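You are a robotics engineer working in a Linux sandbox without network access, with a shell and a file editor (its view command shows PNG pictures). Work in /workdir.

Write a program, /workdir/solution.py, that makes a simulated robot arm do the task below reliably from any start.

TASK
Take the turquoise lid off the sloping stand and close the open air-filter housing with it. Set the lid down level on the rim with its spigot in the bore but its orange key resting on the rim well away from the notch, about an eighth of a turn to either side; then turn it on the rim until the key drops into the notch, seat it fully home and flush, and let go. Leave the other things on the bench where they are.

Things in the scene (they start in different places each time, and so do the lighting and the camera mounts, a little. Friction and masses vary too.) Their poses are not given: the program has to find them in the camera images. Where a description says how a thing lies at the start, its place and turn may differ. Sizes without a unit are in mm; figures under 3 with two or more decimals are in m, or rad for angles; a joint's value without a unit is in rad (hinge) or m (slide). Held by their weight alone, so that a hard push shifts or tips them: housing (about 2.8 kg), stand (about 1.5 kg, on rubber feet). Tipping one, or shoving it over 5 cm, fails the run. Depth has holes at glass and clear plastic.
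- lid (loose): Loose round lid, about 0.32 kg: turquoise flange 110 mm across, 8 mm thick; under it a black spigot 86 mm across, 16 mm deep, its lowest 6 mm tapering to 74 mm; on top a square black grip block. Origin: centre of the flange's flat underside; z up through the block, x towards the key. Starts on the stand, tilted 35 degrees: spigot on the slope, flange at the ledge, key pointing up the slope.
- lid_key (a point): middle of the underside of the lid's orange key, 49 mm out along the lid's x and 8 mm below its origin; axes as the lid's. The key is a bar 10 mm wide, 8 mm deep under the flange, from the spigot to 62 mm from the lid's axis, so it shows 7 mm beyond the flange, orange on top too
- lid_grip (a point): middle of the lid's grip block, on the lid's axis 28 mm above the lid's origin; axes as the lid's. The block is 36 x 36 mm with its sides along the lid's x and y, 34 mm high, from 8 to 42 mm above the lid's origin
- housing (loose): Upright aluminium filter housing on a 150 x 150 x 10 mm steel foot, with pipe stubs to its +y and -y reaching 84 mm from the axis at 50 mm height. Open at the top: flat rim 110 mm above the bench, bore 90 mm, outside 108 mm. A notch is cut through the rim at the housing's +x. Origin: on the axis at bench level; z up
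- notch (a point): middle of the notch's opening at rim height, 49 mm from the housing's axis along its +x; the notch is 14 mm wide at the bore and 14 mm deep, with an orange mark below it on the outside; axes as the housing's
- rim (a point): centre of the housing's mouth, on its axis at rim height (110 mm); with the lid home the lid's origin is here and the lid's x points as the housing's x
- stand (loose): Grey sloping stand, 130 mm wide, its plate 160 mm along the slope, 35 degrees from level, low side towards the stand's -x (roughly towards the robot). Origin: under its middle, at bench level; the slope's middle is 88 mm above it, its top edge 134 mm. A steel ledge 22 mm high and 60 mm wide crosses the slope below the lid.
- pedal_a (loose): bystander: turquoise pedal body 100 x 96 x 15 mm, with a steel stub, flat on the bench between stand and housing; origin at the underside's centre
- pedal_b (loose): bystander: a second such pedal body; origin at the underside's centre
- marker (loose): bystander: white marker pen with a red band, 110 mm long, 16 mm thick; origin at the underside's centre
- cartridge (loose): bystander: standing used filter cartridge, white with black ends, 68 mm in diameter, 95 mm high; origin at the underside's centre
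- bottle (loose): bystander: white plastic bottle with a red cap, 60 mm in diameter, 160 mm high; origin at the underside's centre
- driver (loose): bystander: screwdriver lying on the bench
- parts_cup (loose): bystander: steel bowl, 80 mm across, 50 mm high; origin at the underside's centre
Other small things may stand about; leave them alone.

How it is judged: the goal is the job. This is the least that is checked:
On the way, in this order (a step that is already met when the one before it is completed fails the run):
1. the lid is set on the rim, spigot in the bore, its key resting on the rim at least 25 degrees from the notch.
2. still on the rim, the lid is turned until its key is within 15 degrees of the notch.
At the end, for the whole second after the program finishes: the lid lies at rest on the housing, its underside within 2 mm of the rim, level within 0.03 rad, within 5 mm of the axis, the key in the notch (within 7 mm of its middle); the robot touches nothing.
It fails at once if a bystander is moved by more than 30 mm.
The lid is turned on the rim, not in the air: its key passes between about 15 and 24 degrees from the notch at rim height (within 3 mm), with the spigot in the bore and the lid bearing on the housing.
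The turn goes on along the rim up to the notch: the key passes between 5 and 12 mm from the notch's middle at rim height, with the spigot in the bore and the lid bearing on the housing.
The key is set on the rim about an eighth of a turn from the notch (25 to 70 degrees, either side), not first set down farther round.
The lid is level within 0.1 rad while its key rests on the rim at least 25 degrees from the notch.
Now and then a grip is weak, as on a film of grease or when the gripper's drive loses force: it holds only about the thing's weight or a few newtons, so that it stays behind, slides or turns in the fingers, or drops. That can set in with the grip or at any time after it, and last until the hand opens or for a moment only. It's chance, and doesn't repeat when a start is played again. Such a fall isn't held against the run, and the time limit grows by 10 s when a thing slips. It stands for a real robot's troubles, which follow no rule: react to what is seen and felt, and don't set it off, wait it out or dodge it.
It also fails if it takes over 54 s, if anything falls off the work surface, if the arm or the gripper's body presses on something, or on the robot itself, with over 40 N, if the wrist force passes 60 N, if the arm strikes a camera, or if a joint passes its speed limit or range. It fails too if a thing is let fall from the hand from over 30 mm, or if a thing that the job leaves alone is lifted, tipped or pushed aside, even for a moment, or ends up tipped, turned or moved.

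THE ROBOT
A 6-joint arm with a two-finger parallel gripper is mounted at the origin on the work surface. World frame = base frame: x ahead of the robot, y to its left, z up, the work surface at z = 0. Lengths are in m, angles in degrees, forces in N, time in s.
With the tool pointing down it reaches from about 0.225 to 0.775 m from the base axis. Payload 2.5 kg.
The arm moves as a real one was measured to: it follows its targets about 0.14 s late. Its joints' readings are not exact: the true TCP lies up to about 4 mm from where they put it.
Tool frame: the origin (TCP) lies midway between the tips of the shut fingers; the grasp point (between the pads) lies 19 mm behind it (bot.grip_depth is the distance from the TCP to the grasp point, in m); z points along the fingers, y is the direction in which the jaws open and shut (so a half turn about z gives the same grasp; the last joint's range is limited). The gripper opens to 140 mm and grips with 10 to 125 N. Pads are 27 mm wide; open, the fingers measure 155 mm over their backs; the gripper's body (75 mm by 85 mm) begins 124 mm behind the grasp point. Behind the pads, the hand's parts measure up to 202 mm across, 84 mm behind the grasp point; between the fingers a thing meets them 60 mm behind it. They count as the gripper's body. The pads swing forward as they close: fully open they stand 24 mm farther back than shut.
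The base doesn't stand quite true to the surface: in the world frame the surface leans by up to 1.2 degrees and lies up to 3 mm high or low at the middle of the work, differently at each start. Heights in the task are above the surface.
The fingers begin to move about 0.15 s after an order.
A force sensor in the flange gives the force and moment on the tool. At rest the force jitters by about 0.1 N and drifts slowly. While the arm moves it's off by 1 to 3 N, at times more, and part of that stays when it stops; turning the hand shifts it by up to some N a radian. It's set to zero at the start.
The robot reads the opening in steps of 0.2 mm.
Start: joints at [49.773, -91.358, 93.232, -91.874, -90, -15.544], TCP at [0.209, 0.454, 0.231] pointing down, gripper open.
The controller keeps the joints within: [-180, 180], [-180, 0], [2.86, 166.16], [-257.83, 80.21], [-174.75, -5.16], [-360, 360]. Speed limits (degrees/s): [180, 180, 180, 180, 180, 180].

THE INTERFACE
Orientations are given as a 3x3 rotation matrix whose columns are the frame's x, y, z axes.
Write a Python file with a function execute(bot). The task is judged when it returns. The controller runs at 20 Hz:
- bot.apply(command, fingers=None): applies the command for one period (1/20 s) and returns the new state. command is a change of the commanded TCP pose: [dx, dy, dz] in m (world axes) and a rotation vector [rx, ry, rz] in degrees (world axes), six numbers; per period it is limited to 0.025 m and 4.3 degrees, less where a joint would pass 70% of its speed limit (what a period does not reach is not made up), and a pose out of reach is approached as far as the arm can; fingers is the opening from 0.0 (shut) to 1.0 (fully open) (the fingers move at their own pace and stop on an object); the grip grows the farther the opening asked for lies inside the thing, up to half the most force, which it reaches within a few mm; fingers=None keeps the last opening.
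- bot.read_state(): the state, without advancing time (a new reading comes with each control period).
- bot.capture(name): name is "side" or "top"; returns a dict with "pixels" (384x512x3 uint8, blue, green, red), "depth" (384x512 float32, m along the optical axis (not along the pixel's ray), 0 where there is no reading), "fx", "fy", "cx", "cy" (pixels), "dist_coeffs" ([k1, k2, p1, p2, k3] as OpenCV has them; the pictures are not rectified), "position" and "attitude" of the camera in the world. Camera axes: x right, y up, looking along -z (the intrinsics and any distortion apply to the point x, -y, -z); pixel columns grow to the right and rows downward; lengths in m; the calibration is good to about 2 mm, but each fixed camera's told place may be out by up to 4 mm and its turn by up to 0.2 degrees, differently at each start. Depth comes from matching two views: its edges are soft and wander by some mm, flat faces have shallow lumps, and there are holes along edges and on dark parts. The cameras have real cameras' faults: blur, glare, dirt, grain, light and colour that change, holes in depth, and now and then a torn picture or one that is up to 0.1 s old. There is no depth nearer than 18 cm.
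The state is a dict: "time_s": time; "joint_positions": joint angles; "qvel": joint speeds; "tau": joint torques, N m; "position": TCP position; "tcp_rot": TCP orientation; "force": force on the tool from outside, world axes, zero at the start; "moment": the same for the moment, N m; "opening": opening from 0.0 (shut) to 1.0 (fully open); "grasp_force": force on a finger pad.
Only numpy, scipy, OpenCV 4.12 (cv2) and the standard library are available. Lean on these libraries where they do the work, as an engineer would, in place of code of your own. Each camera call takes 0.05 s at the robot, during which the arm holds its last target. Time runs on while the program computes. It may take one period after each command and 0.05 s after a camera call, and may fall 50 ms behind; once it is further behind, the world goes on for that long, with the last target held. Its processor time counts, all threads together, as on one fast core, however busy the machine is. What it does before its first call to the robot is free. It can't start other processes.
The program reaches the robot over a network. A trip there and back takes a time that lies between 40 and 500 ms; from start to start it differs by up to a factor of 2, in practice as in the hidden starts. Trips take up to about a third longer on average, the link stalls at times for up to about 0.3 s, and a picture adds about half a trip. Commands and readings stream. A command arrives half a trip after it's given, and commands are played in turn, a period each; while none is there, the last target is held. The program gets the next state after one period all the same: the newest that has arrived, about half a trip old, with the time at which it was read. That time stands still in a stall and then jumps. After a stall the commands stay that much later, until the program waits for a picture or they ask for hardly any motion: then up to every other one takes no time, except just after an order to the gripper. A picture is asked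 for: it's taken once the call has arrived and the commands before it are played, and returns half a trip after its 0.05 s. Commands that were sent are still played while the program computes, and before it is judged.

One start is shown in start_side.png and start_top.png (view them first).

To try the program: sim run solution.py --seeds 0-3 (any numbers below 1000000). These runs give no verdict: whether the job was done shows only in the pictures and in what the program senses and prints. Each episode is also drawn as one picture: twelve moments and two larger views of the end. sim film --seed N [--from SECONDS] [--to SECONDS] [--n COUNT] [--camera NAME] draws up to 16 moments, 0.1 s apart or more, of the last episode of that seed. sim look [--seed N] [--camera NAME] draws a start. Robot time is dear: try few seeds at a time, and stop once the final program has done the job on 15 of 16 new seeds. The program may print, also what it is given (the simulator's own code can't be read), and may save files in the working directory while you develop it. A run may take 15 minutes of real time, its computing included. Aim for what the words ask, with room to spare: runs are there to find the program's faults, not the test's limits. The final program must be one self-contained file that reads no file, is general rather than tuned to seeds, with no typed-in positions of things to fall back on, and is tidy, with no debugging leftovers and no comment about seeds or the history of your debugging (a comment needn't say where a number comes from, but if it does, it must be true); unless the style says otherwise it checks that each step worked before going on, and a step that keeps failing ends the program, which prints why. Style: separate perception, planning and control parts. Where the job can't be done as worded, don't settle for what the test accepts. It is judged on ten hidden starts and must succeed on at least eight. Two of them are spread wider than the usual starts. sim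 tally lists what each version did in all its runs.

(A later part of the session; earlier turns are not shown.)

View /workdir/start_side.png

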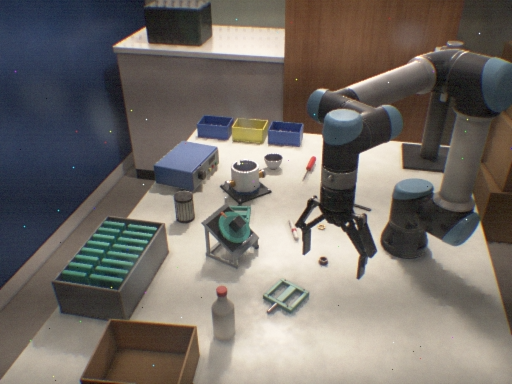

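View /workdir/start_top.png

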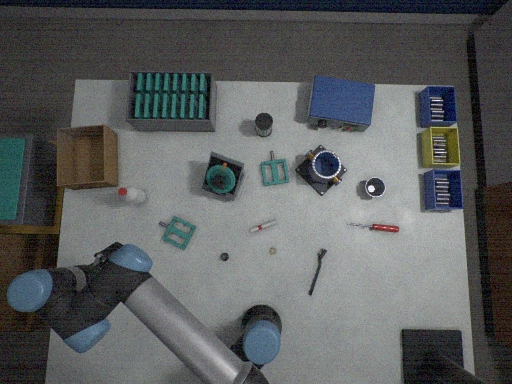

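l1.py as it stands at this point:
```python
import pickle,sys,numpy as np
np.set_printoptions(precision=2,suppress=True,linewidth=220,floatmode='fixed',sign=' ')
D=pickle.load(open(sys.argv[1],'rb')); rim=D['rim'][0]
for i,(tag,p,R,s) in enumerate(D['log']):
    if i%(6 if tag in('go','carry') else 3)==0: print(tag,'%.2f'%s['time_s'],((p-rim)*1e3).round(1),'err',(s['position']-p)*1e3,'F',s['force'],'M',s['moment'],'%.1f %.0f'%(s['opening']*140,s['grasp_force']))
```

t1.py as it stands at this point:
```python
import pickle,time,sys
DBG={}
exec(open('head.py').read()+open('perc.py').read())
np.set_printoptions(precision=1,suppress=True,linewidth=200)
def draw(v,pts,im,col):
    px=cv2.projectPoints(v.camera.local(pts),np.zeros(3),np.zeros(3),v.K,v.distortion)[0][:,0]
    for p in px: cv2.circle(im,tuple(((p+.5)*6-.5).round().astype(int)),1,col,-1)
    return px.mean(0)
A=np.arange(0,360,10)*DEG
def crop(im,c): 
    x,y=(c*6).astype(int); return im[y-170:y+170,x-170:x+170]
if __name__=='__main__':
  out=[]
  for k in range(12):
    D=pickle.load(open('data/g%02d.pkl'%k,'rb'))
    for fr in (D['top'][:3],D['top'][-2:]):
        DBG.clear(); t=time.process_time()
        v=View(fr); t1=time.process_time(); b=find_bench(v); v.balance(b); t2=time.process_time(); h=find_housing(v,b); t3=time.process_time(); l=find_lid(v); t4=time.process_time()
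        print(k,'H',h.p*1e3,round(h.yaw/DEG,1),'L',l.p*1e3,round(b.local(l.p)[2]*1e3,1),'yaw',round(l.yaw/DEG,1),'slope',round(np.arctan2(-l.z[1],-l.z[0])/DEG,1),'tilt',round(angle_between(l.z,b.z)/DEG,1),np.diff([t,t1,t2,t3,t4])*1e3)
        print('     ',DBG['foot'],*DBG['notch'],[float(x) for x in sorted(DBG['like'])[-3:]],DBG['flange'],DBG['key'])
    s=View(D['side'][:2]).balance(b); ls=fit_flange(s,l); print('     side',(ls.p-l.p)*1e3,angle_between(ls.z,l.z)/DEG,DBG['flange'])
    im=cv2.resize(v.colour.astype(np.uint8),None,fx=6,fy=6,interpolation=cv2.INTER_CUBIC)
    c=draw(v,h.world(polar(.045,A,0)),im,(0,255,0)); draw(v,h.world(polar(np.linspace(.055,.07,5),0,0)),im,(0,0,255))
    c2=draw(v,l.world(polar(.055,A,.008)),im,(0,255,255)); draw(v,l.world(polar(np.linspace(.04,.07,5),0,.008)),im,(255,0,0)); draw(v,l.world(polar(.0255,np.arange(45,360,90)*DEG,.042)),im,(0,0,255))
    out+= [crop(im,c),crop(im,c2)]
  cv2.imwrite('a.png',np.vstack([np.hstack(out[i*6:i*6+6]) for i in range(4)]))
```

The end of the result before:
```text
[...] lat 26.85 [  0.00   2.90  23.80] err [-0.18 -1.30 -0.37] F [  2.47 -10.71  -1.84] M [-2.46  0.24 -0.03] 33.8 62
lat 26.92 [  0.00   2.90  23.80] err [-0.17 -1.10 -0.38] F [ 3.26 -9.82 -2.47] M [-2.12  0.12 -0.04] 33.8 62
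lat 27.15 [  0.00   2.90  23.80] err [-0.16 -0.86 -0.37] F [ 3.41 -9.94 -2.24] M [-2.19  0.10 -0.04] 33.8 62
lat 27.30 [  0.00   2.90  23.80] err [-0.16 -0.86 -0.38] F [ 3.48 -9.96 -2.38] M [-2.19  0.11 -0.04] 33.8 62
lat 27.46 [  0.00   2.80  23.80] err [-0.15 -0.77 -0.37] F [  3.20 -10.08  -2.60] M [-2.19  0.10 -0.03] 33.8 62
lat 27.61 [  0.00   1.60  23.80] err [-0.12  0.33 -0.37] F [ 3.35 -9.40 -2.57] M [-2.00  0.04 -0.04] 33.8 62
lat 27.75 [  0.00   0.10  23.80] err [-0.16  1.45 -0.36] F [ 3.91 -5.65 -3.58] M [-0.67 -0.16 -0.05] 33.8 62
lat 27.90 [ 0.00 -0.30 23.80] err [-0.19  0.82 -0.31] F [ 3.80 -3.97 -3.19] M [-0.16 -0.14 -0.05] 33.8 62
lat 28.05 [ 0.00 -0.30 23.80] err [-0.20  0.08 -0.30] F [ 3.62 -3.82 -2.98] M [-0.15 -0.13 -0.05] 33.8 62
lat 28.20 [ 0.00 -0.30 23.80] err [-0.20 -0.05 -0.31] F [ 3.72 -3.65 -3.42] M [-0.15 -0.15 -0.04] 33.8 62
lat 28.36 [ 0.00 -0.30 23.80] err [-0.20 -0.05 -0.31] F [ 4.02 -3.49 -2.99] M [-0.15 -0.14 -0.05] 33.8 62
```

View /workdir/pics/film_14_1.png

```bash
cd /workdir; python3 l1.py e1_1.pkl | awk '$1!="go"&&$1!="carry"' | awk 'NR%2==0'; cat > t2.py <<'E'
exec(open('t1.py').read().split("if __name__")[0])
out=[]
for k in range(2):
    D=pickle.load(open('e1_%d.pkl'%k,'rb')); rim=Pose(*D['rim']); hov=Pose(*D['hov'])
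    b=find_bench(View(D['pics']['top0']))
    for n in('top1','side1'):
        v=View(D['pics'][n]).balance(b)
        im=cv2.resize(v.colour.astype(np.uint8),None,fx=6,fy=6,interpolation=cv2.INTER_CUBIC)
        try:
            l=fit_flange(v,hov); print(k,n,(l.p-hov.p)*1e3,angle_between(l.z,hov.z)/DEG,DBG['flange'])
        except Failure as e: print(e); l=hov
        c=draw(v,l.world(polar(.055,A,.008)),im,(0,255,255)); x,y=(c*6).astype(int); out.append(im[y-300:y+300,x-300:x+300])
cv2.imwrite('a.png',np.vstack([np.hstack(out[:2]),np.hstack(out[2:])]))
E
python3 t2.py
```

View /workdir/a.png

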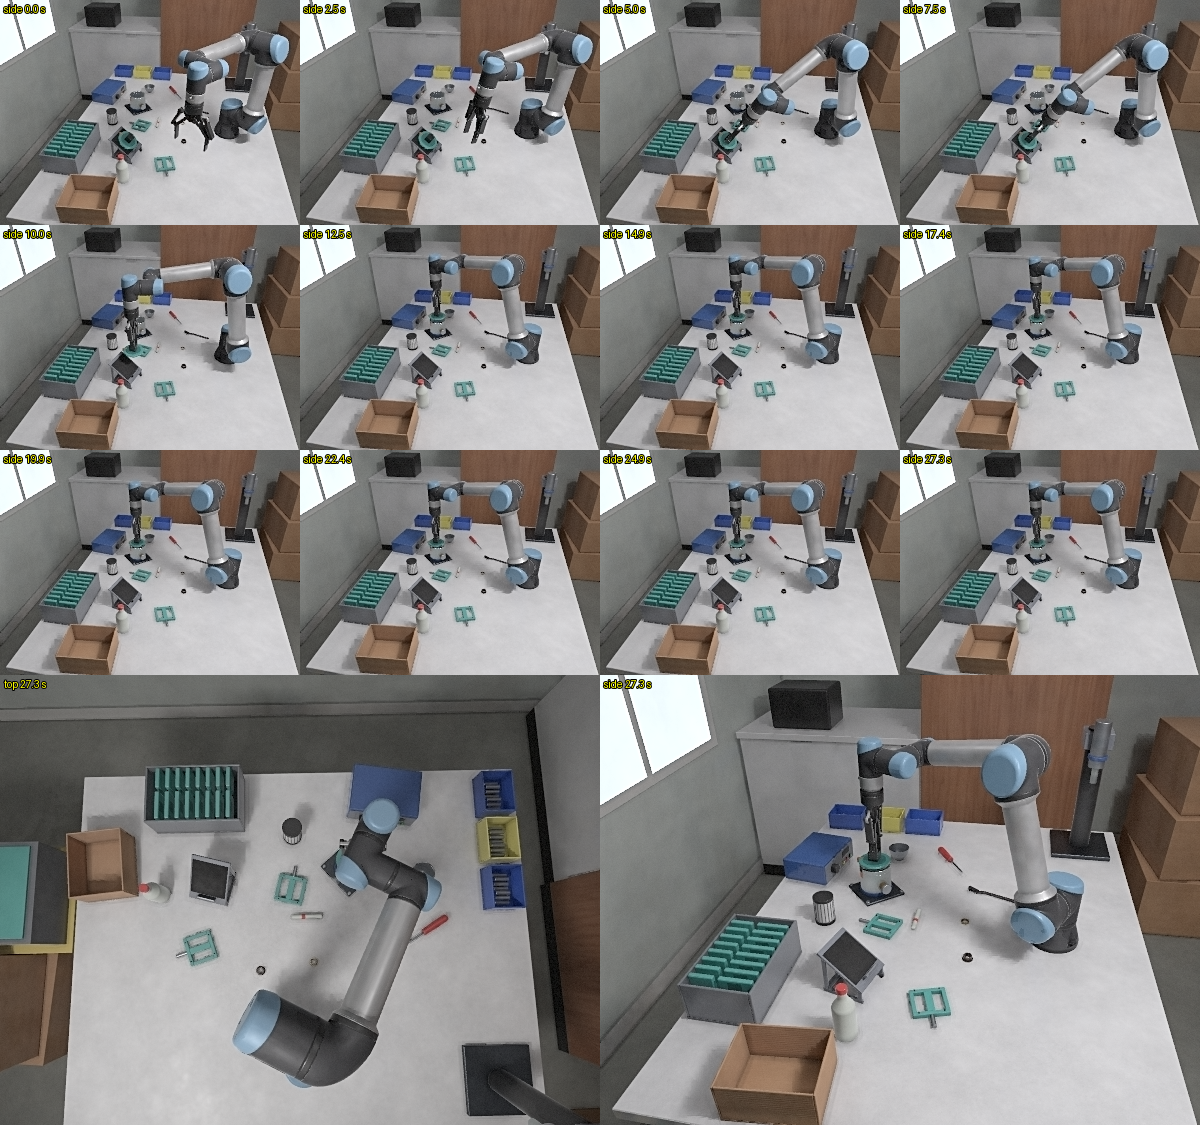

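```text
close 5.56 [-71.00 486.90   6.20] err [-0.00 -0.01 -0.00] F [-5.68  1.19 -0.68] M [ 0.27  1.02 -0.05] 69.9 0
close 5.86 [-71.00 486.90   6.20] err [ 0.05  0.18  0.37] F [-9.49  1.51  2.95] M [ 0.14  1.30 -0.23] 33.3 63
close 6.16 [-71.00 486.90   6.20] err [ 0.04  0.17  0.36] F [-9.12  1.38  2.87] M [ 0.15  1.30 -0.22] 33.3 63
close 6.43 [-71.00 486.90   6.20] err [ 0.05  0.17  0.37] F [-9.17  1.96  3.18] M [ 0.15  1.31 -0.22] 33.3 63
close 6.75 [-71.00 486.90   6.20] err [ 0.04  0.17  0.36] F [-9.40  1.70  2.96] M [ 0.15  1.31 -0.22] 33.3 63
close 7.05 [-71.00 486.90   6.20] err [ 0.05  0.17  0.37] F [-9.41  1.25  2.68] M [ 0.15  1.30 -0.22] 33.3 63
lift 7.36 [-78.90 489.00  18.40] err [  7.94  -1.84 -11.73] F [-8.39  1.37  1.95] M [ 0.25  1.16 -0.11] 33.3 63
lift 7.65 [-97.50 493.70  46.80] err [ 16.35  -4.38 -26.07] F [-5.53 -0.08 -4.58] M [ 0.42  1.57 -0.04] 33.3 62
lift 7.95 [-98.10 493.90  47.70] err [ 1.11 -0.16 -1.99] F [-5.40  0.51 -3.40] M [ 0.42  1.56 -0.05] 33.3 62
hover 13.78 [ 0.90 -0.10 50.00] err [-0.15  0.07 -0.29] F [-4.14  0.33 -1.86] M [-0.03 -0.02 -0.03] 33.3 62
hover 14.07 [ 0.90 -0.10 50.00] err [-0.15  0.07 -0.30] F [-4.08  0.41 -1.53] M [-0.03 -0.02 -0.02] 33.3 62
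down 14.36 [ 0.90 -0.10 48.00] err [-0.11  0.07  1.71] F [-4.40  0.06 -1.53] M [-0.03 -0.02 -0.03] 33.3 62
down 14.67 [ 0.80 -0.10 45.00] err [-0.09  0.07  2.59] F [-3.81  0.22 -2.02] M [-0.03  0.00 -0.01] 33.3 62
down 14.97 [ 0.80 -0.10 42.00] err [-0.10  0.07  2.51] F [-3.89  0.02 -1.93] M [-0.03 -0.02 -0.03] 33.3 62
down 15.28 [ 0.70 -0.10 39.00] err [-0.10  0.07  2.43] F [-4.20 -0.08 -2.78] M [-0.03 -0.01 -0.02] 33.3 62
down 15.53 [ 0.70 -0.10 36.00] err [-0.09  0.06  2.92] F [-3.94  0.02 -2.51] M [-0.03 -0.00 -0.03] 33.3 62
down 15.88 [ 0.60 -0.10 33.00] err [ 0.01 -0.09  2.73] F [-4.03 -1.67  0.23] M [-0.53 -0.09 -0.02] 33.3 62
hold 16.18 [ 0.60 -0.10 32.50] err [ 0.38 -1.11  1.39] F [-4.19 -6.39  7.84] M [-1.96 -0.03  0.00] 33.3 63
hold 16.47 [ 0.60 -0.10 32.50] err [ 0.45 -1.30  1.11] F [-4.20 -6.57  9.27] M [-2.09  0.04  0.02] 33.3 63
hold 16.78 [ 0.60 -0.10 32.50] err [ 0.45 -1.30  1.11] F [-4.63 -6.72  9.06] M [-2.09  0.05  0.01] 33.3 63
hold 17.07 [ 0.60 -0.10 32.50] err [ 0.45 -1.30  1.11] F [-4.24 -6.96  8.83] M [-2.09  0.04  0.02] 33.3 63
hold 17.38 [ 0.60 -0.10 32.50] err [ 0.44 -1.30  1.11] F [-4.48 -6.60  9.00] M [-2.08  0.04  0.02] 33.3 63
up 17.68 [ 0.60 -0.10 32.80] err [ 0.44 -1.30  0.81] F [-4.71 -6.78  9.21] M [-2.08  0.04  0.01] 33.3 63
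up 17.98 [ 0.60 -0.10 33.40] err [ 0.37 -1.27  0.36] F [-3.49 -6.75  5.64] M [-2.29 -0.31 -0.01] 33.3 63
up 18.27 [ 0.60 -0.10 34.00] err [ 0.29 -1.21 -0.03] F [-2.57 -6.80  2.10] M [-2.39 -0.59 -0.05] 33.3 62
up 18.58 [ 0.60 -0.10 34.60] err [ 0.15 -0.96 -0.21] F [-3.14 -5.45  1.31] M [-1.89 -0.37 -0.01] 33.3 62
up 18.88 [ 0.60 -0.10 35.20] err [ 0.07 -0.70 -0.38] F [-3.57 -4.31  0.06] M [-1.41 -0.27 -0.02] 33.3 62
up 19.18 [ 0.60 -0.10 35.50] err [-0.00 -0.44 -0.24] F [-3.59 -3.12 -0.57] M [-0.93 -0.18 -0.03] 33.3 62
up 19.48 [ 0.60 -0.10 35.50] err [-0.02 -0.32 -0.05] F [-3.23 -2.34 -1.30] M [-0.79 -0.17 -0.03] 33.3 62
lat 19.76 [ 1.40 -0.10 35.50] err [-0.76 -0.31 -0.05] F [-3.46 -2.57 -1.21] M [-0.78 -0.12 -0.03] 33.3 62
lat 20.07 [ 2.30 -0.10 35.50] err [-0.96 -0.24 -0.08] F [-4.58 -2.41 -1.01] M [-0.58  0.14 -0.01] 33.3 62
lat 20.38 [ 3.20 -0.10 35.50] err [-0.98 -0.24 -0.09] F [-4.84 -2.18 -1.01] M [-0.57  0.23  0.00] 33.3 62
lat 20.68 [ 4.10 -0.10 35.50] err [-1.00 -0.29 -0.09] F [-4.81 -2.49 -0.49] M [-0.68  0.31  0.00] 33.3 62
lat 20.98 [ 5.00 -0.10 35.50] err [-1.01 -0.37 -0.04] F [-5.58 -2.68  0.16] M [-0.82  0.47  0.00] 33.3 62
lat 21.27 [ 5.90 -0.10 35.50] err [-1.10 -0.48  0.00] F [-6.01 -2.91  0.67] M [-0.99  0.74  0.02] 33.3 62
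lat 21.58 [ 6.80 -0.10 35.50] err [-1.16 -0.61  0.06] F [-7.10 -3.53  1.63] M [-1.19  1.15  0.05] 33.3 63
lat 21.87 [ 7.70 -0.10 35.50] err [-1.29 -0.75  0.13] F [-8.54 -4.42  3.00] M [-1.41  1.51  0.06] 33.3 63
lat 22.17 [ 7.70 -0.10 35.50] err [ 0.06 -0.30  0.56] F [-5.55 -0.93  6.08] M [-0.15  0.50  0.01] 33.3 63
lat 22.48 [ 7.70 -0.10 35.50] err [ 0.11 -0.28  0.57] F [-5.81 -0.71  5.96] M [-0.14  0.55  0.01] 33.3 63
lat 22.77 [ 3.60 -0.10 35.50] err [ 4.20 -0.31  0.56] F [-5.06 -0.94  5.68] M [-0.17  0.36  0.00] 33.3 63
lat 23.07 [ 0.60 -0.10 35.50] err [ 2.78 -0.02  0.34] F [-2.83  1.08  1.46] M [ 0.05 -0.42 -0.05] 33.3 62
lat 23.38 [ 0.60 -0.10 35.50] err [ 0.09 -0.26  0.01] F [-2.70 -1.87 -0.46] M [-0.60 -0.29 -0.04] 33.3 62
lat 23.68 [  0.60   0.50  35.50] err [ 0.06 -0.85  0.01] F [-2.81 -1.77 -0.49] M [-0.61 -0.33 -0.04] 33.3 62
lat 23.98 [  0.60   1.40  35.50] err [ 0.06 -1.38  0.09] F [-2.45 -3.74 -0.39] M [-1.32 -0.25 -0.01] 33.3 62
lat 24.27 [  0.60   2.30  35.50] err [ 0.08 -1.82  0.28] F [-3.25 -5.90  1.49] M [-2.11 -0.12  0.02] 33.3 62
lat 24.57 [  0.60   2.30  35.50] err [ 0.31 -0.55  0.71] F [-4.06 -2.16  6.27] M [-0.52  0.10 -0.00] 33.3 63
lat 24.87 [  0.60   2.30  35.50] err [ 0.31 -0.49  0.72] F [-3.85 -2.06  6.34] M [-0.57  0.09  0.00] 33.3 63
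lat 25.14 [  0.60   0.90  35.50] err [ 0.31  0.91  0.72] F [-3.78 -2.27  6.39] M [-0.55  0.09  0.00] 33.3 63
lat 25.48 [ 0.60 -0.10 35.50] err [ 0.33  1.15  0.60] F [-3.64  2.67  6.15] M [ 1.12  0.05 -0.03] 33.3 63
lat 25.77 [ 0.60 -0.10 35.50] err [ 0.05 -0.17  0.08] F [-2.95 -1.04 -0.02] M [-0.50 -0.18 -0.04] 33.3 62
the lid's flange is not where it should be
0 side1 [-4.3 -2.1 -4.2] 2.793069828074107 (63, 344, np.float64(-2.5), np.float64(0.53))
the lid's flange is not where it should be
1 side1 [-0.3  0.9 -8.9] 3.2557612730354113 (71, 166, np.float64(-3.3), np.float64(0.45))
```

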